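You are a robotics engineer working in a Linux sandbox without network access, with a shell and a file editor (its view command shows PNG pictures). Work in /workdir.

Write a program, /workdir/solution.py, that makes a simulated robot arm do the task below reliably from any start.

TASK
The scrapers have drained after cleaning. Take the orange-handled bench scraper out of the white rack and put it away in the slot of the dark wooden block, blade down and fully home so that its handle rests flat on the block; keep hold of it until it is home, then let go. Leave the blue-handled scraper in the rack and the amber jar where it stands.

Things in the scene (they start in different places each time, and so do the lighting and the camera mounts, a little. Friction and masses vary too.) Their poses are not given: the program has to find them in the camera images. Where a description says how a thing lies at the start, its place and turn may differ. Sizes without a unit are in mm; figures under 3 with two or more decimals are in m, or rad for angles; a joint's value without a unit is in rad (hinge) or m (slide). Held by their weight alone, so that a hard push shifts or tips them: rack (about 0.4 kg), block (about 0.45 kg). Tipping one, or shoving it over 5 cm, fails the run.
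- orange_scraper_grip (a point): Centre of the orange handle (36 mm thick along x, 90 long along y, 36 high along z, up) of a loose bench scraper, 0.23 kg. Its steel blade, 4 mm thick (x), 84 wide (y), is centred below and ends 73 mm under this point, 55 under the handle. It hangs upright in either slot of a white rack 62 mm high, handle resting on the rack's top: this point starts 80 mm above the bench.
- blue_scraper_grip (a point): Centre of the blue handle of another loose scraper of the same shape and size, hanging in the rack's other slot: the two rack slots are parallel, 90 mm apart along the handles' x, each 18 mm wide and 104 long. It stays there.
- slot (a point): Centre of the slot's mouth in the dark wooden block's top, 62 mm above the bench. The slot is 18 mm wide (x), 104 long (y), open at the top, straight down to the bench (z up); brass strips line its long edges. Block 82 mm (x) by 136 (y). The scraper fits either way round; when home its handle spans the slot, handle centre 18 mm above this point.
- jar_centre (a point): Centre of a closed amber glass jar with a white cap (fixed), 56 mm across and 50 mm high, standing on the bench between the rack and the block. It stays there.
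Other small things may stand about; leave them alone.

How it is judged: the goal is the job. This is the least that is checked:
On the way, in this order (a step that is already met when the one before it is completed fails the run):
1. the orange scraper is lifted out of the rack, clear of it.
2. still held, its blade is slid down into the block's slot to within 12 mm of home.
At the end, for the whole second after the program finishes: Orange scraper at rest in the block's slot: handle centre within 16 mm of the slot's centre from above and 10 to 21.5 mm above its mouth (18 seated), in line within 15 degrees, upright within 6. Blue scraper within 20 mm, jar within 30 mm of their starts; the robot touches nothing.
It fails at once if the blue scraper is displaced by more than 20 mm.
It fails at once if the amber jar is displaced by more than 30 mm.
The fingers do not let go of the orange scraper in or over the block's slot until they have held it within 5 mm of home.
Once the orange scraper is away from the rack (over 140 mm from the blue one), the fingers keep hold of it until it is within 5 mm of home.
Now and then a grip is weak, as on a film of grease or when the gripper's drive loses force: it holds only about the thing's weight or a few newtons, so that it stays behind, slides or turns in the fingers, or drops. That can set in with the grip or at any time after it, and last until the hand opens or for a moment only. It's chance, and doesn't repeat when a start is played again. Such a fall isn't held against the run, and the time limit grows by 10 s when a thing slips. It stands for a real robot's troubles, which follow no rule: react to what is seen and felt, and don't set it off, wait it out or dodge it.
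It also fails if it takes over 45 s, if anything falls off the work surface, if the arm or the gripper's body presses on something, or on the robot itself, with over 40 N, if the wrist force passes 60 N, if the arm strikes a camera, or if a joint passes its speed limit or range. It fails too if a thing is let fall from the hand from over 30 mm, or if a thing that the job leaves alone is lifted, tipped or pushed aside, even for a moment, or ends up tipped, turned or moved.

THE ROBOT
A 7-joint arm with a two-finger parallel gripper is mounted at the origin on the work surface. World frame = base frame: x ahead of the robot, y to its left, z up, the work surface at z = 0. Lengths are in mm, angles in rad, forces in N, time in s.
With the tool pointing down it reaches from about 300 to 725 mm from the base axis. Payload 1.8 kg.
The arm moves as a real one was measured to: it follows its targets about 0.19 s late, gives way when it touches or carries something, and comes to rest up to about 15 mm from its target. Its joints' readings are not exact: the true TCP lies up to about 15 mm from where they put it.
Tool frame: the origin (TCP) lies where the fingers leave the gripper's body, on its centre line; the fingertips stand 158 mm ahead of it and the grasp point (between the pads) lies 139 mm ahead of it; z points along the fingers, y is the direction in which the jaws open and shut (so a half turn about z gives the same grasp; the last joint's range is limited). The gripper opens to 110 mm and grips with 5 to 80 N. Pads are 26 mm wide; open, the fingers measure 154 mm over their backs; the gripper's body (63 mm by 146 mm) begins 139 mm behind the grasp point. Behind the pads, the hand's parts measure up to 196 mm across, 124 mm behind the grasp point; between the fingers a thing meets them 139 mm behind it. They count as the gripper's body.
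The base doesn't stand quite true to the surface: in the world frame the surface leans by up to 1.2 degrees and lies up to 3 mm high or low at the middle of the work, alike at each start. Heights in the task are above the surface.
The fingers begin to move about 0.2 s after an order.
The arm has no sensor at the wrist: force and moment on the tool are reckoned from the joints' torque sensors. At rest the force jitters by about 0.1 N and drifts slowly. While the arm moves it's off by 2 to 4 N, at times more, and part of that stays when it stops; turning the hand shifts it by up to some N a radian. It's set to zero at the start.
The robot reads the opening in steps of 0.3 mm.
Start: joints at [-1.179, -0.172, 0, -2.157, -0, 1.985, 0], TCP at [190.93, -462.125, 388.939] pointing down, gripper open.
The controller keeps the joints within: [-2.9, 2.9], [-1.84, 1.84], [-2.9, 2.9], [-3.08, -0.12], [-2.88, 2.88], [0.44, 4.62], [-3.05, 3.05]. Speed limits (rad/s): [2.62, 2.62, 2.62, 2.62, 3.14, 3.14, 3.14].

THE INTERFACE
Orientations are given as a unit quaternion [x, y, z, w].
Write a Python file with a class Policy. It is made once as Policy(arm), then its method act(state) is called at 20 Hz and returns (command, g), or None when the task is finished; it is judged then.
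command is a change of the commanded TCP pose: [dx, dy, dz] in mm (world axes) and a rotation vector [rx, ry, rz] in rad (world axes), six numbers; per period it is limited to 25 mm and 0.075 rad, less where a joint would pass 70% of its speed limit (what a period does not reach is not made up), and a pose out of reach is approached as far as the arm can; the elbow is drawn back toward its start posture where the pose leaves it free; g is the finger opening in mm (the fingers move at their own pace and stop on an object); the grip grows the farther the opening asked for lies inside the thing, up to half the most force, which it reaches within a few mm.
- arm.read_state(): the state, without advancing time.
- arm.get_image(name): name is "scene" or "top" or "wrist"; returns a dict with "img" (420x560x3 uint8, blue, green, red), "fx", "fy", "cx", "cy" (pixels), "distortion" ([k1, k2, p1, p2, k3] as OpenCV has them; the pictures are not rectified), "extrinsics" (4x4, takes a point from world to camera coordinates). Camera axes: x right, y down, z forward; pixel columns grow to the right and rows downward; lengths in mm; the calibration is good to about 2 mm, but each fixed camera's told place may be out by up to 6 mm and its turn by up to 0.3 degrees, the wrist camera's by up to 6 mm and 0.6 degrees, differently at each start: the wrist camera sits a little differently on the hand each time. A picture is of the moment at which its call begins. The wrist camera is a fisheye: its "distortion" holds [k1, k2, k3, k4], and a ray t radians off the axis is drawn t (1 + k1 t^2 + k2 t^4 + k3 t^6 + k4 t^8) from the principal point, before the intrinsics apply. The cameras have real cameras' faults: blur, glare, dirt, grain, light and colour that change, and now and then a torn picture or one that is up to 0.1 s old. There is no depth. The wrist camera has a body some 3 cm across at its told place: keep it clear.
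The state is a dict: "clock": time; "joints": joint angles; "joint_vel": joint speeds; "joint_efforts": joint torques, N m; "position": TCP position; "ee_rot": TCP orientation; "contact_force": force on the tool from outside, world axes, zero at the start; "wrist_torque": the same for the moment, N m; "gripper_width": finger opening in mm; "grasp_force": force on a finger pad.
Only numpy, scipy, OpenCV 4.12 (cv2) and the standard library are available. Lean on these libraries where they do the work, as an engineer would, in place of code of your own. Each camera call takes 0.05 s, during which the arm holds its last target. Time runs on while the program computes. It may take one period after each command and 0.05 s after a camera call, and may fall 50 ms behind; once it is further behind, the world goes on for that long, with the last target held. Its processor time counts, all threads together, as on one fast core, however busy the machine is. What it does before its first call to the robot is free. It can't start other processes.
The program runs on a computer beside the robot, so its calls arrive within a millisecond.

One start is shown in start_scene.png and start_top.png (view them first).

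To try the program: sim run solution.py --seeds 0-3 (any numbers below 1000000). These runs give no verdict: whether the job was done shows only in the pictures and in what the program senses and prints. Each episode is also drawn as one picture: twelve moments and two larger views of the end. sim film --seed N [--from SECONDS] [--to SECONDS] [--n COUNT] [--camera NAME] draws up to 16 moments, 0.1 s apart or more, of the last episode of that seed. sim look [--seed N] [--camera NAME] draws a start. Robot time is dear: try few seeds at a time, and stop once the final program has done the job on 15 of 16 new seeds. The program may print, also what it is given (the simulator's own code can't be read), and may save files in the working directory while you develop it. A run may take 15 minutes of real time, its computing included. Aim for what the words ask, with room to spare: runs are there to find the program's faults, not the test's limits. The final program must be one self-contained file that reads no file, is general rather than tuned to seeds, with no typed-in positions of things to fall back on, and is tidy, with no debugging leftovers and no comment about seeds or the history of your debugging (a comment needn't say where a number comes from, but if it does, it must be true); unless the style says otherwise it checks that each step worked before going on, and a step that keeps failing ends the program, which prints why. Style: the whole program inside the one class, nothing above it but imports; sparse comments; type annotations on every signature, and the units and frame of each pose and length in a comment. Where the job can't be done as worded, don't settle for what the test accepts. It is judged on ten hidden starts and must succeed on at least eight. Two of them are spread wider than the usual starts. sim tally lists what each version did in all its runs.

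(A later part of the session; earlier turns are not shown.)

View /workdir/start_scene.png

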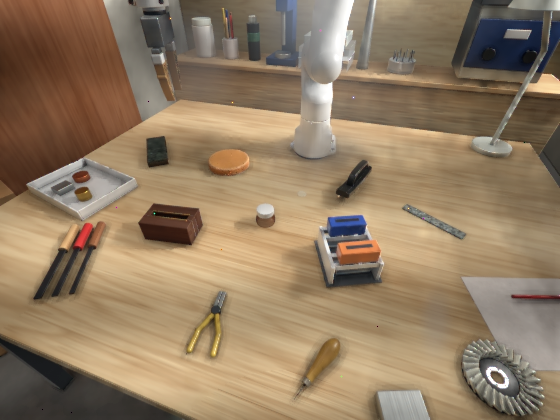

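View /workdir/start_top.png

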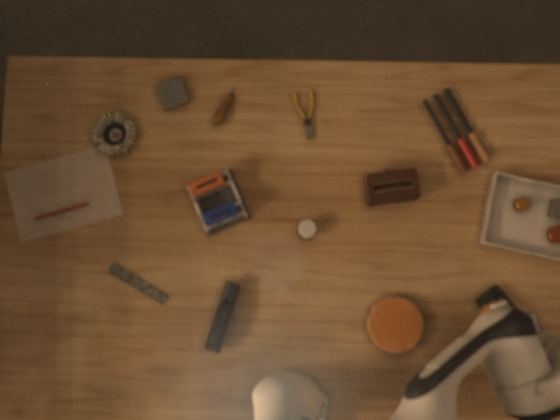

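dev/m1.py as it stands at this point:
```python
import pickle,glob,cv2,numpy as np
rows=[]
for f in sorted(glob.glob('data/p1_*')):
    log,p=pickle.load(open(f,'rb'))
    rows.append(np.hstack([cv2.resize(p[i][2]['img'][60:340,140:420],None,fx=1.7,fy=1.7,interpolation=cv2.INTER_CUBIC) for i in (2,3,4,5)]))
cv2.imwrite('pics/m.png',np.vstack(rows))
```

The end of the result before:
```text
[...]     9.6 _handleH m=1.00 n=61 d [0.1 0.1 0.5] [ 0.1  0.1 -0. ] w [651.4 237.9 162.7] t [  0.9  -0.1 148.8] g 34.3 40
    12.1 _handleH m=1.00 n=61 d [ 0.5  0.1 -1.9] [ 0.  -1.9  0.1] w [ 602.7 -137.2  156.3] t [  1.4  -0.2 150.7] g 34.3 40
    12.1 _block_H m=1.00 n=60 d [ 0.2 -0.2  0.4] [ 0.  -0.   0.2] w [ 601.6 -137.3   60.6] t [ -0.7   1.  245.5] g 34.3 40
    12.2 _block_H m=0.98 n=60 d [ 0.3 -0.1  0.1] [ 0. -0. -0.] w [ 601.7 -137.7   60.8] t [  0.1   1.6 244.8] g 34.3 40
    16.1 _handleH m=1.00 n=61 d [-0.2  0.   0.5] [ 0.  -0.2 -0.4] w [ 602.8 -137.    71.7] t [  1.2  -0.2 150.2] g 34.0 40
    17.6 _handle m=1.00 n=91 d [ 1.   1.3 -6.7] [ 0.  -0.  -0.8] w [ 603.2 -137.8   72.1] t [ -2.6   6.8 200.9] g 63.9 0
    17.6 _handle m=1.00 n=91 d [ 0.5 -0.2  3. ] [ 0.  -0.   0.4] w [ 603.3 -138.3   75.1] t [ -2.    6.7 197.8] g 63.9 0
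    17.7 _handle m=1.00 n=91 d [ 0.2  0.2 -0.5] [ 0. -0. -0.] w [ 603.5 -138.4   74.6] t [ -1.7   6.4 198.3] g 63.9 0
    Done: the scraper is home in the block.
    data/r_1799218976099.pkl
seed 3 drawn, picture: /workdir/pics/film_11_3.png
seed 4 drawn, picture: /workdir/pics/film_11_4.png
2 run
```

```bash
cd /workdir; cat > dev/ov.py <<'E'
import sys,pickle,cv2,numpy as np
L,F,V=pickle.load(open(sys.argv[1],'rb'))
idx=[int(i) for i in sys.argv[2].split(',')] if len(sys.argv)>2 else range(len(F))
K=float(sys.argv[3]) if len(sys.argv)>3 else 3
out=[]
for i in idx:
    t,nm,vi,px,m=F[i][:5];im=V[vi][2]['img'];c=np.clip(np.nan_to_num(px.mean(0)).astype(int) if len(px) else np.array([280,210]),100,[460,320])
    im=cv2.resize(im[c[1]-100:c[1]+100,c[0]-80:c[0]+80],None,fx=K,fy=K,interpolation=cv2.INTER_CUBIC);im=cv2.convertScaleAbs(im,alpha=min(2.5,130/np.median(V[vi][2]['img'][:300])))
    for p in (px-c+(80.5,100.5))*K: cv2.circle(im,(int(p[0]),int(p[1])),1,(0,255,0),-1)
    cv2.putText(im,'%d %.1f %s %.2f'%(i,t,nm,m),(3,15),0,.5,(255,255,255));out.append(im)
n=int(12/K)
while len(out)%n:out.append(out[0]*0)
cv2.imwrite('pics/m.png',np.vstack([np.hstack(out[i:i+n]) for i in range(0,len(out),n)]))
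E
python3 dev/ov.py data/r_1799218978602.pkl 3,6,7,8,9,11,12,14
cat > dev/tr.py <<'E'
import sys,pickle,numpy as np
from scipy.spatial.transform import Rotation as R
np.set_printoptions(precision=1,suppress=True,linewidth=200)
L,F,V=pickle.load(open(sys.argv[1],'rb'));a,b=float(sys.argv[2]),float(sys.argv[3]);k=int(sys.argv[4]) if len(sys.argv)>4 else 2
for st,ref,g,h in L[::k]:
    if a<=st['clock']<=b:
        r=R.from_quat(st['ee_rot']);tip=st['position']+r.apply([0,0,158]);rt=ref[:3,3]+ref[:3,2]*158
        print('%.2f'%st['clock'],tip,tip-rt,np.degrees((r*R.from_matrix(ref[:3,:3]).inv()).as_rotvec()),'F',st['contact_force'],'g %.0f %.1f %.1f'%(g,st['gripper_width'],st['grasp_force']))
E
python3 dev/tr.py data/r_1799218978602.pkl 5.5 17
```

View /workdir/pics/m.png

```text
5.67 [631.9  85.6  97.4] [2.6 0.1 2.2] [ 0.1 -0.4  0.2] F [ 0.5 -0.8 -2.5] g 64 63.9 0.0
5.78 [632.4  85.9  97.9] [3.5 0.4 9.1] [ 0.1 -0.5  0.1] F [ 0.7 -0.8 -2.4] g 64 63.9 0.0
5.88 [632.1  85.9  97.1] [ 3.6  0.3 15.9] [ 0.1 -0.4  0. ] F [ 0.9 -0.7 -2.1] g 64 63.9 0.0
5.97 [631.2  85.8  94.4] [ 3.1  0.1 20.3] [ 0.1 -0.2 -0. ] F [ 1.3 -0.6 -1.1] g 64 63.9 0.0
6.08 [630.8  85.9  89.1] [ 3.1  0.2 20.3] [ 0. -0. -0.] F [ 1.2  0.2 -0.1] g 64 63.9 0.0
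6.17 [630.7  86.2  81.4] [ 3.   0.4 14.7] [0.  0.1 0. ] F [0.9 0.5 0.3] g 64 63.9 0.0
6.28 [630.1  86.4  72.9] [2.4 0.6 6.2] [0.  0.2 0. ] F [ 0.9 -0.5  0.2] g 64 63.9 0.0
6.38 [629.3  86.5  66.2] [ 1.7  0.7 -0.5] [0.1 0.3 0.1] F [ 0.9 -0.  -0.4] g 64 63.9 0.0
6.47 [628.9  86.4  62.6] [ 1.3  0.6 -4.1] [0.1 0.4 0.1] F [ 0.6 -0.4  0.3] g 64 63.9 0.0
6.58 [629.   86.3  61.6] [ 1.3  0.5 -5.1] [0.  0.3 0. ] F [ 0.5 -0.   0.8] g 64 63.9 0.0
6.67 [629.7  86.4  61.6] [ 2.   0.6 -5.1] [0.1 0.2 0. ] F [ 0.4 -0.1  1.1] g 64 63.9 0.0
6.78 [630.1  86.6  61.6] [ 2.5  0.8 -5.1] [0.1 0.1 0. ] F [ 0.1 -0.1  1.1] g 64 63.9 0.0
6.88 [630.3  86.6  61.7] [ 2.7  0.8 -5. ] [0.1 0.1 0. ] F [-0.1 -0.1  0.8] g 64 63.9 0.0
6.97 [630.6  86.6  62.4] [ 3.   0.8 -4.3] [ 0.1 -0.   0. ] F [-0.3 -0.1  0.1] g 64 63.9 0.0
7.08 [631.1  86.6  63.7] [ 3.5  0.7 -3. ] [ 0.1 -0.1  0. ] F [-0.4 -0.6 -0.1] g 64 63.9 0.0
7.17 [631.4  86.5  65.3] [ 3.8  0.7 -1.4] [ 0.1 -0.2 -0. ] F [-0.2 -0.8 -0.8] g 64 63.9 0.0
7.28 [631.1  86.3  66.6] [ 3.5  0.5 -0.1] [ 0.  -0.3 -0. ] F [ 0.2 -0.7 -1.1] g 40 63.9 0.0
7.38 [630.5  86.1  67.5] [2.9 0.3 0.9] [ 0.  -0.3 -0. ] F [ 0.1 -0.9 -1.1] g 0 63.9 0.0
7.47 [629.9  86.   68. ] [2.3 0.2 1.3] [ 0.  -0.3 -0. ] F [ 0.3 -0.9 -1.5] g 0 54.9 0.0
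7.58 [629.5  85.9  68. ] [1.9 0.1 1.3] [ 0.  -0.3 -0. ] F [ 0.5 -1.  -1.5] g 0 41.9 0.0
7.67 [629.3  85.9  68. ] [1.7 0.1 1.4] [ 0.  -0.3 -0. ] F [ 0.8 -0.7 -1. ] g 0 34.3 39.9
7.78 [629.3  85.9  68.1] [1.7 0.1 1.4] [ 0.  -0.3 -0. ] F [ 0.9 -0.9 -1.3] g 0 34.3 39.9
7.88 [629.3  85.9  68.1] [1.7 0.1 1.4] [-0.  -0.3 -0. ] F [ 1.  -0.7 -1.2] g 0 34.3 39.9
7.97 [629.3  85.9  68.1] [1.7 0.1 1. ] [-0.  -0.3 -0. ] F [ 1.1 -0.6 -1.5] g 0 34.3 39.9
8.12 [629.3  85.9  68.1] [ 1.7  0.1 -2.1] [-0.  -0.3 -0. ] F [ 1.3 -0.8 -1.5] g 0 34.3 39.9
8.22 [629.3  85.9  68.1] [ 1.7  0.1 -7.5] [-0.  -0.3 -0. ] F [ 1.  -0.8 -2.3] g 0 34.3 39.9
8.32 [629.4  85.9  68.3] [  1.8   0.1 -14.9] [ 0.  -0.3 -0. ] F [ 0.4 -0.9 -4. ] g 0 34.3 39.9
8.43 [629.8  86.   69.2] [  2.1   0.2 -22.8] [ 0.  -0.4 -0. ] F [ 0.4 -1.2 -4.5] g 0 34.3 39.9
8.53 [629.8  85.9  72.9] [  2.2   0.1 -28.8] [ 0.1 -0.5 -0. ] F [ 0.1 -0.7 -5.9] g 0 34.3 39.9
8.62 [628.4  85.5  80. ] [  0.8  -0.3 -31.7] [ 0.  -0.5 -0. ] F [ 0.4 -0.2 -6.3] g 0 34.3 39.9
8.72 [626.7  85.1  90.6] [ -0.9  -0.7 -30.8] [-0.  -0.4 -0. ] F [-0.   0.  -5.8] g 0 34.3 39.9
8.82 [625.8  84.8 103.8] [ -1.9  -1.  -26.4] [-0.1 -0.4 -0.1] F [-0.2 -0.1 -5.8] g 0 34.3 39.9
8.93 [625.5  84.8 117.7] [ -2.1  -1.  -20. ] [-0.1 -0.4 -0.1] F [-0.4 -0.4 -5.5] g 0 34.3 39.9
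9.03 [625.5  84.9 130.4] [ -2.1  -0.9 -12.8] [-0.1 -0.4 -0.1] F [ 0.4 -0.3 -5. ] g 0 34.3 39.9
9.12 [625.6  85.  140.8] [-2.  -0.8 -5.5] [-0.1 -0.4 -0.1] F [ 0.  -0.6 -4.4] g 0 34.3 39.9
9.22 [625.8  85.2 147.9] [-1.8 -0.7  1.2] [-0.1 -0.3 -0.1] F [-0.8 -0.7 -4.4] g 0 34.3 39.9
9.32 [626.1  85.3 151.6] [-1.6 -0.5  4.9] [-0.1 -0.3 -0. ] F [-1.  -0.5 -4.4] g 0 34.3 39.9
9.43 [626.2  85.3 152.6] [-1.5  0.2  5.9] [-0.1 -0.2 -0. ] F [-1.2 -0.7 -4.3] g 0 35.1 16.4
9.57 [625.5  85.2 152.4] [-2.2  5.6  5.7] [-0.  -0.1  0.2] F [-0.8 -0.6 -4.7] g 0 33.7 40.0
9.68 [625.4  84.6 152.4] [-2.4 15.5  5.5] [ 0.  -0.1  0.7] F [-0.7  0.  -4.7] g 0 33.7 40.0
9.78 [625.8  81.5 152.3] [-2.2 27.2  5.2] [ 0.1 -0.1  1.2] F [-0.9  1.1 -4. ] g 0 33.7 40.0
9.88 [626.5  74.1 152.2] [-1.6 38.4  4.8] [ 0.  -0.1  1.7] F [-0.8  1.4 -3.8] g 0 33.7 40.0
9.97 [627.7  61.7 152.1] [-0.7 47.9  4.4] [-0.  -0.   2.1] F [-0.9  1.7 -3.3] g 0 33.7 40.0
10.07 [629.   44.1 152. ] [ 0.3 55.   3.9] [-0.  -0.   2.5] F [-0.2  2.3 -4.4] g 0 33.7 40.0
10.18 [630.   21.9 152. ] [ 1.1 59.5  3.5] [-0.   0.   2.7] F [ 0.4  0.5 -3.4] g 0 33.7 40.0
10.28 [630.4  -3.7 152. ] [ 1.2 62.2  3.1] [-0.   0.   2.9] F [ 0.4 -0.4 -4.5] g 0 33.7 40.0
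10.38 [629.6 -31.3 152.1] [ 0.1 63.8  2.8] [-0.   0.1  3. ] F [-0.3  0.3 -5.2] g 0 33.7 40.0
10.47 [627.8 -60.1 152.6] [-2.1 64.8  2.9] [-0.   0.1  3. ] F [-1.  -0.3 -4.4] g 0 33.7 40.0
10.57 [625.2 -89.3 154.4] [-5.  65.2  4.2] [-0.   0.1  3.1] F [-0.5  1.  -4.4] g 0 33.7 40.0
10.68 [ 622.6 -118.5  157.1] [-7.9 64.8  6.5] [0. 0. 3.] F [-0.1 -0.4 -5.2] g 0 33.7 40.0
10.78 [ 620.7 -147.4  159.5] [-10.   63.4   8.5] [ 0.  -0.1  2.9] F [ 0.1 -0.3 -3.9] g 0 33.7 40.0
10.88 [ 619.6 -175.8  161. ] [-11.5  60.8   9.6] [ 0.  -0.1  2.8] F [ 0.3 -0.5 -3.1] g 0 33.7 40.0
10.97 [ 618.8 -203.1  161.5] [-12.4  56.9   9.8] [ 0.  -0.1  2.5] F [ 0.1  0.5 -4.5] g 0 33.7 40.0
11.07 [ 618.5 -228.7  161.5] [-13.   51.6   9.5] [ 0.  -0.1  2.3] F [ 0.6 -0.3 -4.6] g 0 33.7 40.0
11.18 [ 618.3 -252.3  161.4] [-13.3  44.8   9.1] [ 0.  -0.   1.9] F [ 0.3 -0.4 -4. ] g 0 33.7 40.0
11.28 [ 618.5 -273.1  161.2] [-13.3  36.7   8.8] [-0.   0.   1.6] F [-0.3 -0.6 -5.1] g 0 33.7 40.0
11.38 [ 618.9 -290.7  161.1] [-13.   27.2   8.6] [-0.   0.1  1.1] F [-0.2 -0.5 -4.3] g 0 33.7 40.0
11.47 [ 619.5 -304.6  161. ] [-12.4  16.    8.4] [-0.1  0.1  0.6] F [-0.9 -0.6 -5.6] g 0 33.7 40.0
11.57 [ 620.3 -314.6  160.8] [-11.6   6.1   8.2] [-0.2  0.1  0.2] F [-1.  -0.4 -4.6] g 0 33.7 40.0
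11.68 [ 621.4 -320.1  160.4] [-10.5   0.6   7.8] [-0.3  0.2 -0.1] F [-1.3 -0.7 -4.4] g 0 33.7 40.0
11.78 [ 624.  -321.7  159.5] [-8.  -1.   6.9] [-0.3  0.2 -0.1] F [-1.8 -1.  -4.1] g 0 33.7 40.0
11.88 [ 627.6 -321.   157.7] [-4.3 -0.3  5.1] [-0.2  0.2  0.1] F [-1.5 -1.4 -4.2] g 0 33.7 40.0
11.97 [ 631.2 -319.7  155.2] [-0.7  1.   2.6] [-0.1  0.1  0.3] F [-0.7 -1.2 -4.2] g 0 33.7 40.0
12.07 [ 633.8 -318.9  152.8] [1.9 1.8 0.8] [-0.1  0.1  0.5] F [-0.8 -1.4 -4.2] g 0 33.7 40.0
12.32 [ 635.4 -320.   150. ] [3.5 0.6 2.3] [-0.3  0.2  0.4] F [-0.2 -0.9 -4.3] g 0 33.7 40.0
12.43 [ 635.2 -320.5  150. ] [ 3.4 -0.   7.4] [-0.7  0.3  0.4] F [-0.4 -0.9 -3.7] g 0 33.7 40.0
12.53 [ 634.9 -320.7  148.9] [ 3.  -0.2  8.8] [-0.8  0.3  0.3] F [-0.4 -0.1 -3.6] g 0 33.7 40.0
12.62 [ 634.  -320.7  146.2] [ 2.2 -0.3  6.1] [-0.4  0.4  0.1] F [ 0.4 -0.7 -4.1] g 0 33.7 40.0
12.72 [ 632.9 -321.1  143. ] [ 1.1 -0.7  2.9] [-0.1  0.5 -0.1] F [ 0.1 -1.4 -4.1] g 0 33.7 40.0
12.82 [ 632.  -321.5  140.7] [ 0.2 -1.1  0.6] [ 0.1  0.6 -0.2] F [-0.3 -0.9 -3.5] g 0 33.7 40.0
12.93 [ 631.7 -321.4  139.7] [-0.1 -1.   4.6] [ 0.3  0.6 -0.3] F [-0.3 -1.1 -3.8] g 0 33.7 40.0
13.03 [ 631.9 -320.8  139.1] [ 0.1 -0.4  9.1] [ 0.4  0.6 -0.2] F [-0.4 -0.9 -3.2] g 0 33.7 40.0
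13.12 [ 632.8 -320.3  136.9] [ 1.   0.1 11.8] [ 0.4  0.4 -0.2] F [-0.9 -1.4 -3. ] g 0 33.7 40.0
13.22 [ 633.4 -319.6  132.5] [ 1.6  0.8 12.4] [ 0.4  0.2 -0.1] F [-0.5 -1.4 -2.9] g 0 33.7 40.0
13.32 [ 633.4 -318.8  127.1] [ 1.6  1.6 12. ] [ 0.5  0.  -0.1] F [-0.6 -0.8 -3.6] g 0 33.7 40.0
13.43 [ 632.9 -318.1  121.7] [ 1.1  2.3 11.6] [ 0.5 -0.1 -0.1] F [-0.2 -1.1 -3.6] g 0 33.7 40.0
13.53 [ 632.3 -317.7  116.5] [ 0.5  2.7 11.4] [ 0.5 -0.2 -0.1] F [ 0.4 -0.6 -3.5] g 0 33.7 40.0
13.62 [ 631.8 -317.5  111.7] [ 0.   2.9 11.6] [ 0.5 -0.2 -0.1] F [ 0.7 -0.5 -3.7] g 0 33.7 40.0
13.72 [ 631.5 -317.5  106.9] [-0.3  2.9 11.9] [ 0.5 -0.3 -0.1] F [ 0.4 -0.6 -3.5] g 0 33.7 40.0
13.82 [ 631.4 -317.6  102.1] [-0.4  2.8 12. ] [ 0.5 -0.3 -0.1] F [ 0.1 -0.9 -2.3] g 0 33.7 40.0
13.93 [ 631.5 -317.7   97.2] [-0.3  2.7 12.1] [ 0.5 -0.3 -0.1] F [ 0.1 -0.4 -2.5] g 0 33.7 40.0
14.03 [ 631.8 -317.8   92.2] [-0.   2.6 12.1] [ 0.5 -0.3 -0.1] F [-0.1 -0.4 -2.4] g 0 33.7 40.0
14.12 [ 632.  -318.1   87.1] [0.2 2.3 9.1] [ 0.5 -0.3 -0.1] F [-0.2  0.  -2.9] g 0 33.7 40.0
14.22 [ 632.1 -318.8   82.3] [0.2 1.6 6.2] [ 0.4 -0.2  0. ] F [ 0.2 -0.1 -2.7] g 0 33.7 40.0
14.32 [ 632.  -319.5   78.5] [0.2 1.  4.4] [ 0.2 -0.1  0.1] F [-0.1 -0.2 -3.4] g 0 33.7 40.0
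14.43 [ 632.  -320.1   76. ] [0.2 0.3 3.9] [ 0.1 -0.   0.2] F [ 0.5 -1.  -3.2] g 0 33.7 40.0
14.53 [ 632.2 -320.6   74.4] [ 0.3 -0.2  4.3] [ 0.  -0.   0.3] F [-0.1 -0.3 -3.2] g 0 33.7 40.0
14.62 [ 632.2 -320.9   72.9] [ 0.4 -0.5  4.8] [-0.  -0.   0.3] F [-0.8 -0.5 -3.3] g 0 33.7 40.0
14.72 [ 632.2 -321.1   71.3] [ 0.4 -0.6  5.2] [-0.  -0.   0.4] F [-1.1 -0.1 -3.3] g 0 33.7 40.0
14.82 [ 632.1 -321.    69.5] [ 0.3 -0.6  5.4] [-0.  -0.   0.4] F [-0.9 -0.5 -2.7] g 0 33.7 40.0
14.93 [ 632.3 -321.1   68.9] [ 0.5 -0.7  6.8] [-0.1 -0.1  0.4] F [-1.4 -0.5 -0.8] g 0 33.7 40.0
15.03 [ 632.5 -321.2   68.8] [ 0.7 -0.8  8.7] [-0.1 -0.1  0.4] F [-2.  -0.3 -0.3] g 0 33.7 40.0
15.12 [ 632.6 -321.3   68.8] [ 0.8 -0.9 10.7] [-0.1 -0.1  0.4] F [-2.2 -0.4  1. ] g 0 33.7 40.0
15.22 [ 632.7 -321.3   68.7] [ 0.9 -0.9 12.6] [-0.1 -0.1  0.4] F [-2.5 -0.1  2.3] g 0 33.7 40.0
15.32 [ 632.7 -321.3   68.6] [ 0.9 -0.9 12.5] [-0.1 -0.2  0.4] F [-2.8  0.1  3.6] g 0 33.7 40.0
15.43 [ 632.7 -321.3   68.6] [ 0.9 -0.9 12.5] [-0.1 -0.2  0.4] F [-2.8  0.2  3.9] g 0 33.7 40.0
15.57 [ 632.7 -321.3   68.6] [ 0.9 -0.9 12.5] [-0.1 -0.2  0.4] F [-2.8  0.   4.1] g 64 33.7 40.0
15.68 [ 632.7 -321.3   68.6] [ 0.9 -0.9 12.5] [-0.1 -0.2  0.4] F [-2.9  0.2  4.5] g 64 33.7 40.0
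15.78 [ 632.7 -321.3   68.1] [ 0.9 -0.9 12.1] [-0.1 -0.2  0.4] F [-0.8 -0.9 -0.4] g 64 43.0 0.0
15.88 [ 632.6 -321.1   65.3] [ 0.8 -0.7  9.2] [-0.  -0.2  0.4] F [-0.8 -1.4 -0.6] g 64 61.2 0.0
15.97 [ 632.1 -320.9   62.4] [ 0.3 -0.5  6.3] [ 0.  -0.2  0.5] F [-0.2 -1.9 -0. ] g 64 63.6 0.0
16.07 [ 632.  -320.8   60.9] [ 0.2 -0.4  1. ] [ 0.  -0.1  0.5] F [-0.4 -1.8 -0.8] g 64 63.9 0.1
16.18 [ 632.1 -320.9   60.7] [ 0.3 -0.4 -8.9] [ 0.  -0.1  0.5] F [-0.4 -1.9  0.1] g 64 63.9 0.2
16.27 [ 632.2 -320.9   61. ] [  0.4  -0.5 -21.7] [ 0.  -0.2  0.5] F [-0.7 -1.8 -0.7] g 64 63.9 0.1
16.38 [ 633.7 -321.6   63.8] [  1.9  -1.2 -32.5] [-0.1 -0.4  0.5] F [-1.  -2.  -2.9] g 64 63.9 0.0
16.48 [ 636.7 -323.    71.8] [  4.9  -2.6 -36.2] [-0.3 -0.9  0.6] F [-0.9 -1.8 -3.2] g 64 63.9 0.0
16.57 [ 638.4 -323.6   84.4] [  6.6  -3.2 -30.6] [-0.4 -1.1  0.6] F [-0.4 -1.4 -4. ] g 64 63.9 0.0
16.68 [ 639.2 -323.8   98.9] [  7.4  -3.4 -17.2] [-0.5 -1.3  0.6] F [-1.5 -1.5 -3. ] g 64 63.9 0.0
16.77 [ 639.4 -323.8  110.8] [ 7.6 -3.3 -5.2] [-0.6 -1.5  0.6] F [-1.4 -2.2 -2.3] g 64 63.9 0.0
16.88 [ 639.2 -323.6  117.1] [ 7.4 -3.2  1. ] [-0.6 -1.5  0.6] F [-1.3 -1.6 -2.7] g 64 63.9 0.0
16.98 [ 638.7 -323.5  118.1] [ 6.9 -3.1  2. ] [-0.6 -1.5  0.6] F [-1.  -1.4 -3.3] g 64 63.9 0.0
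```

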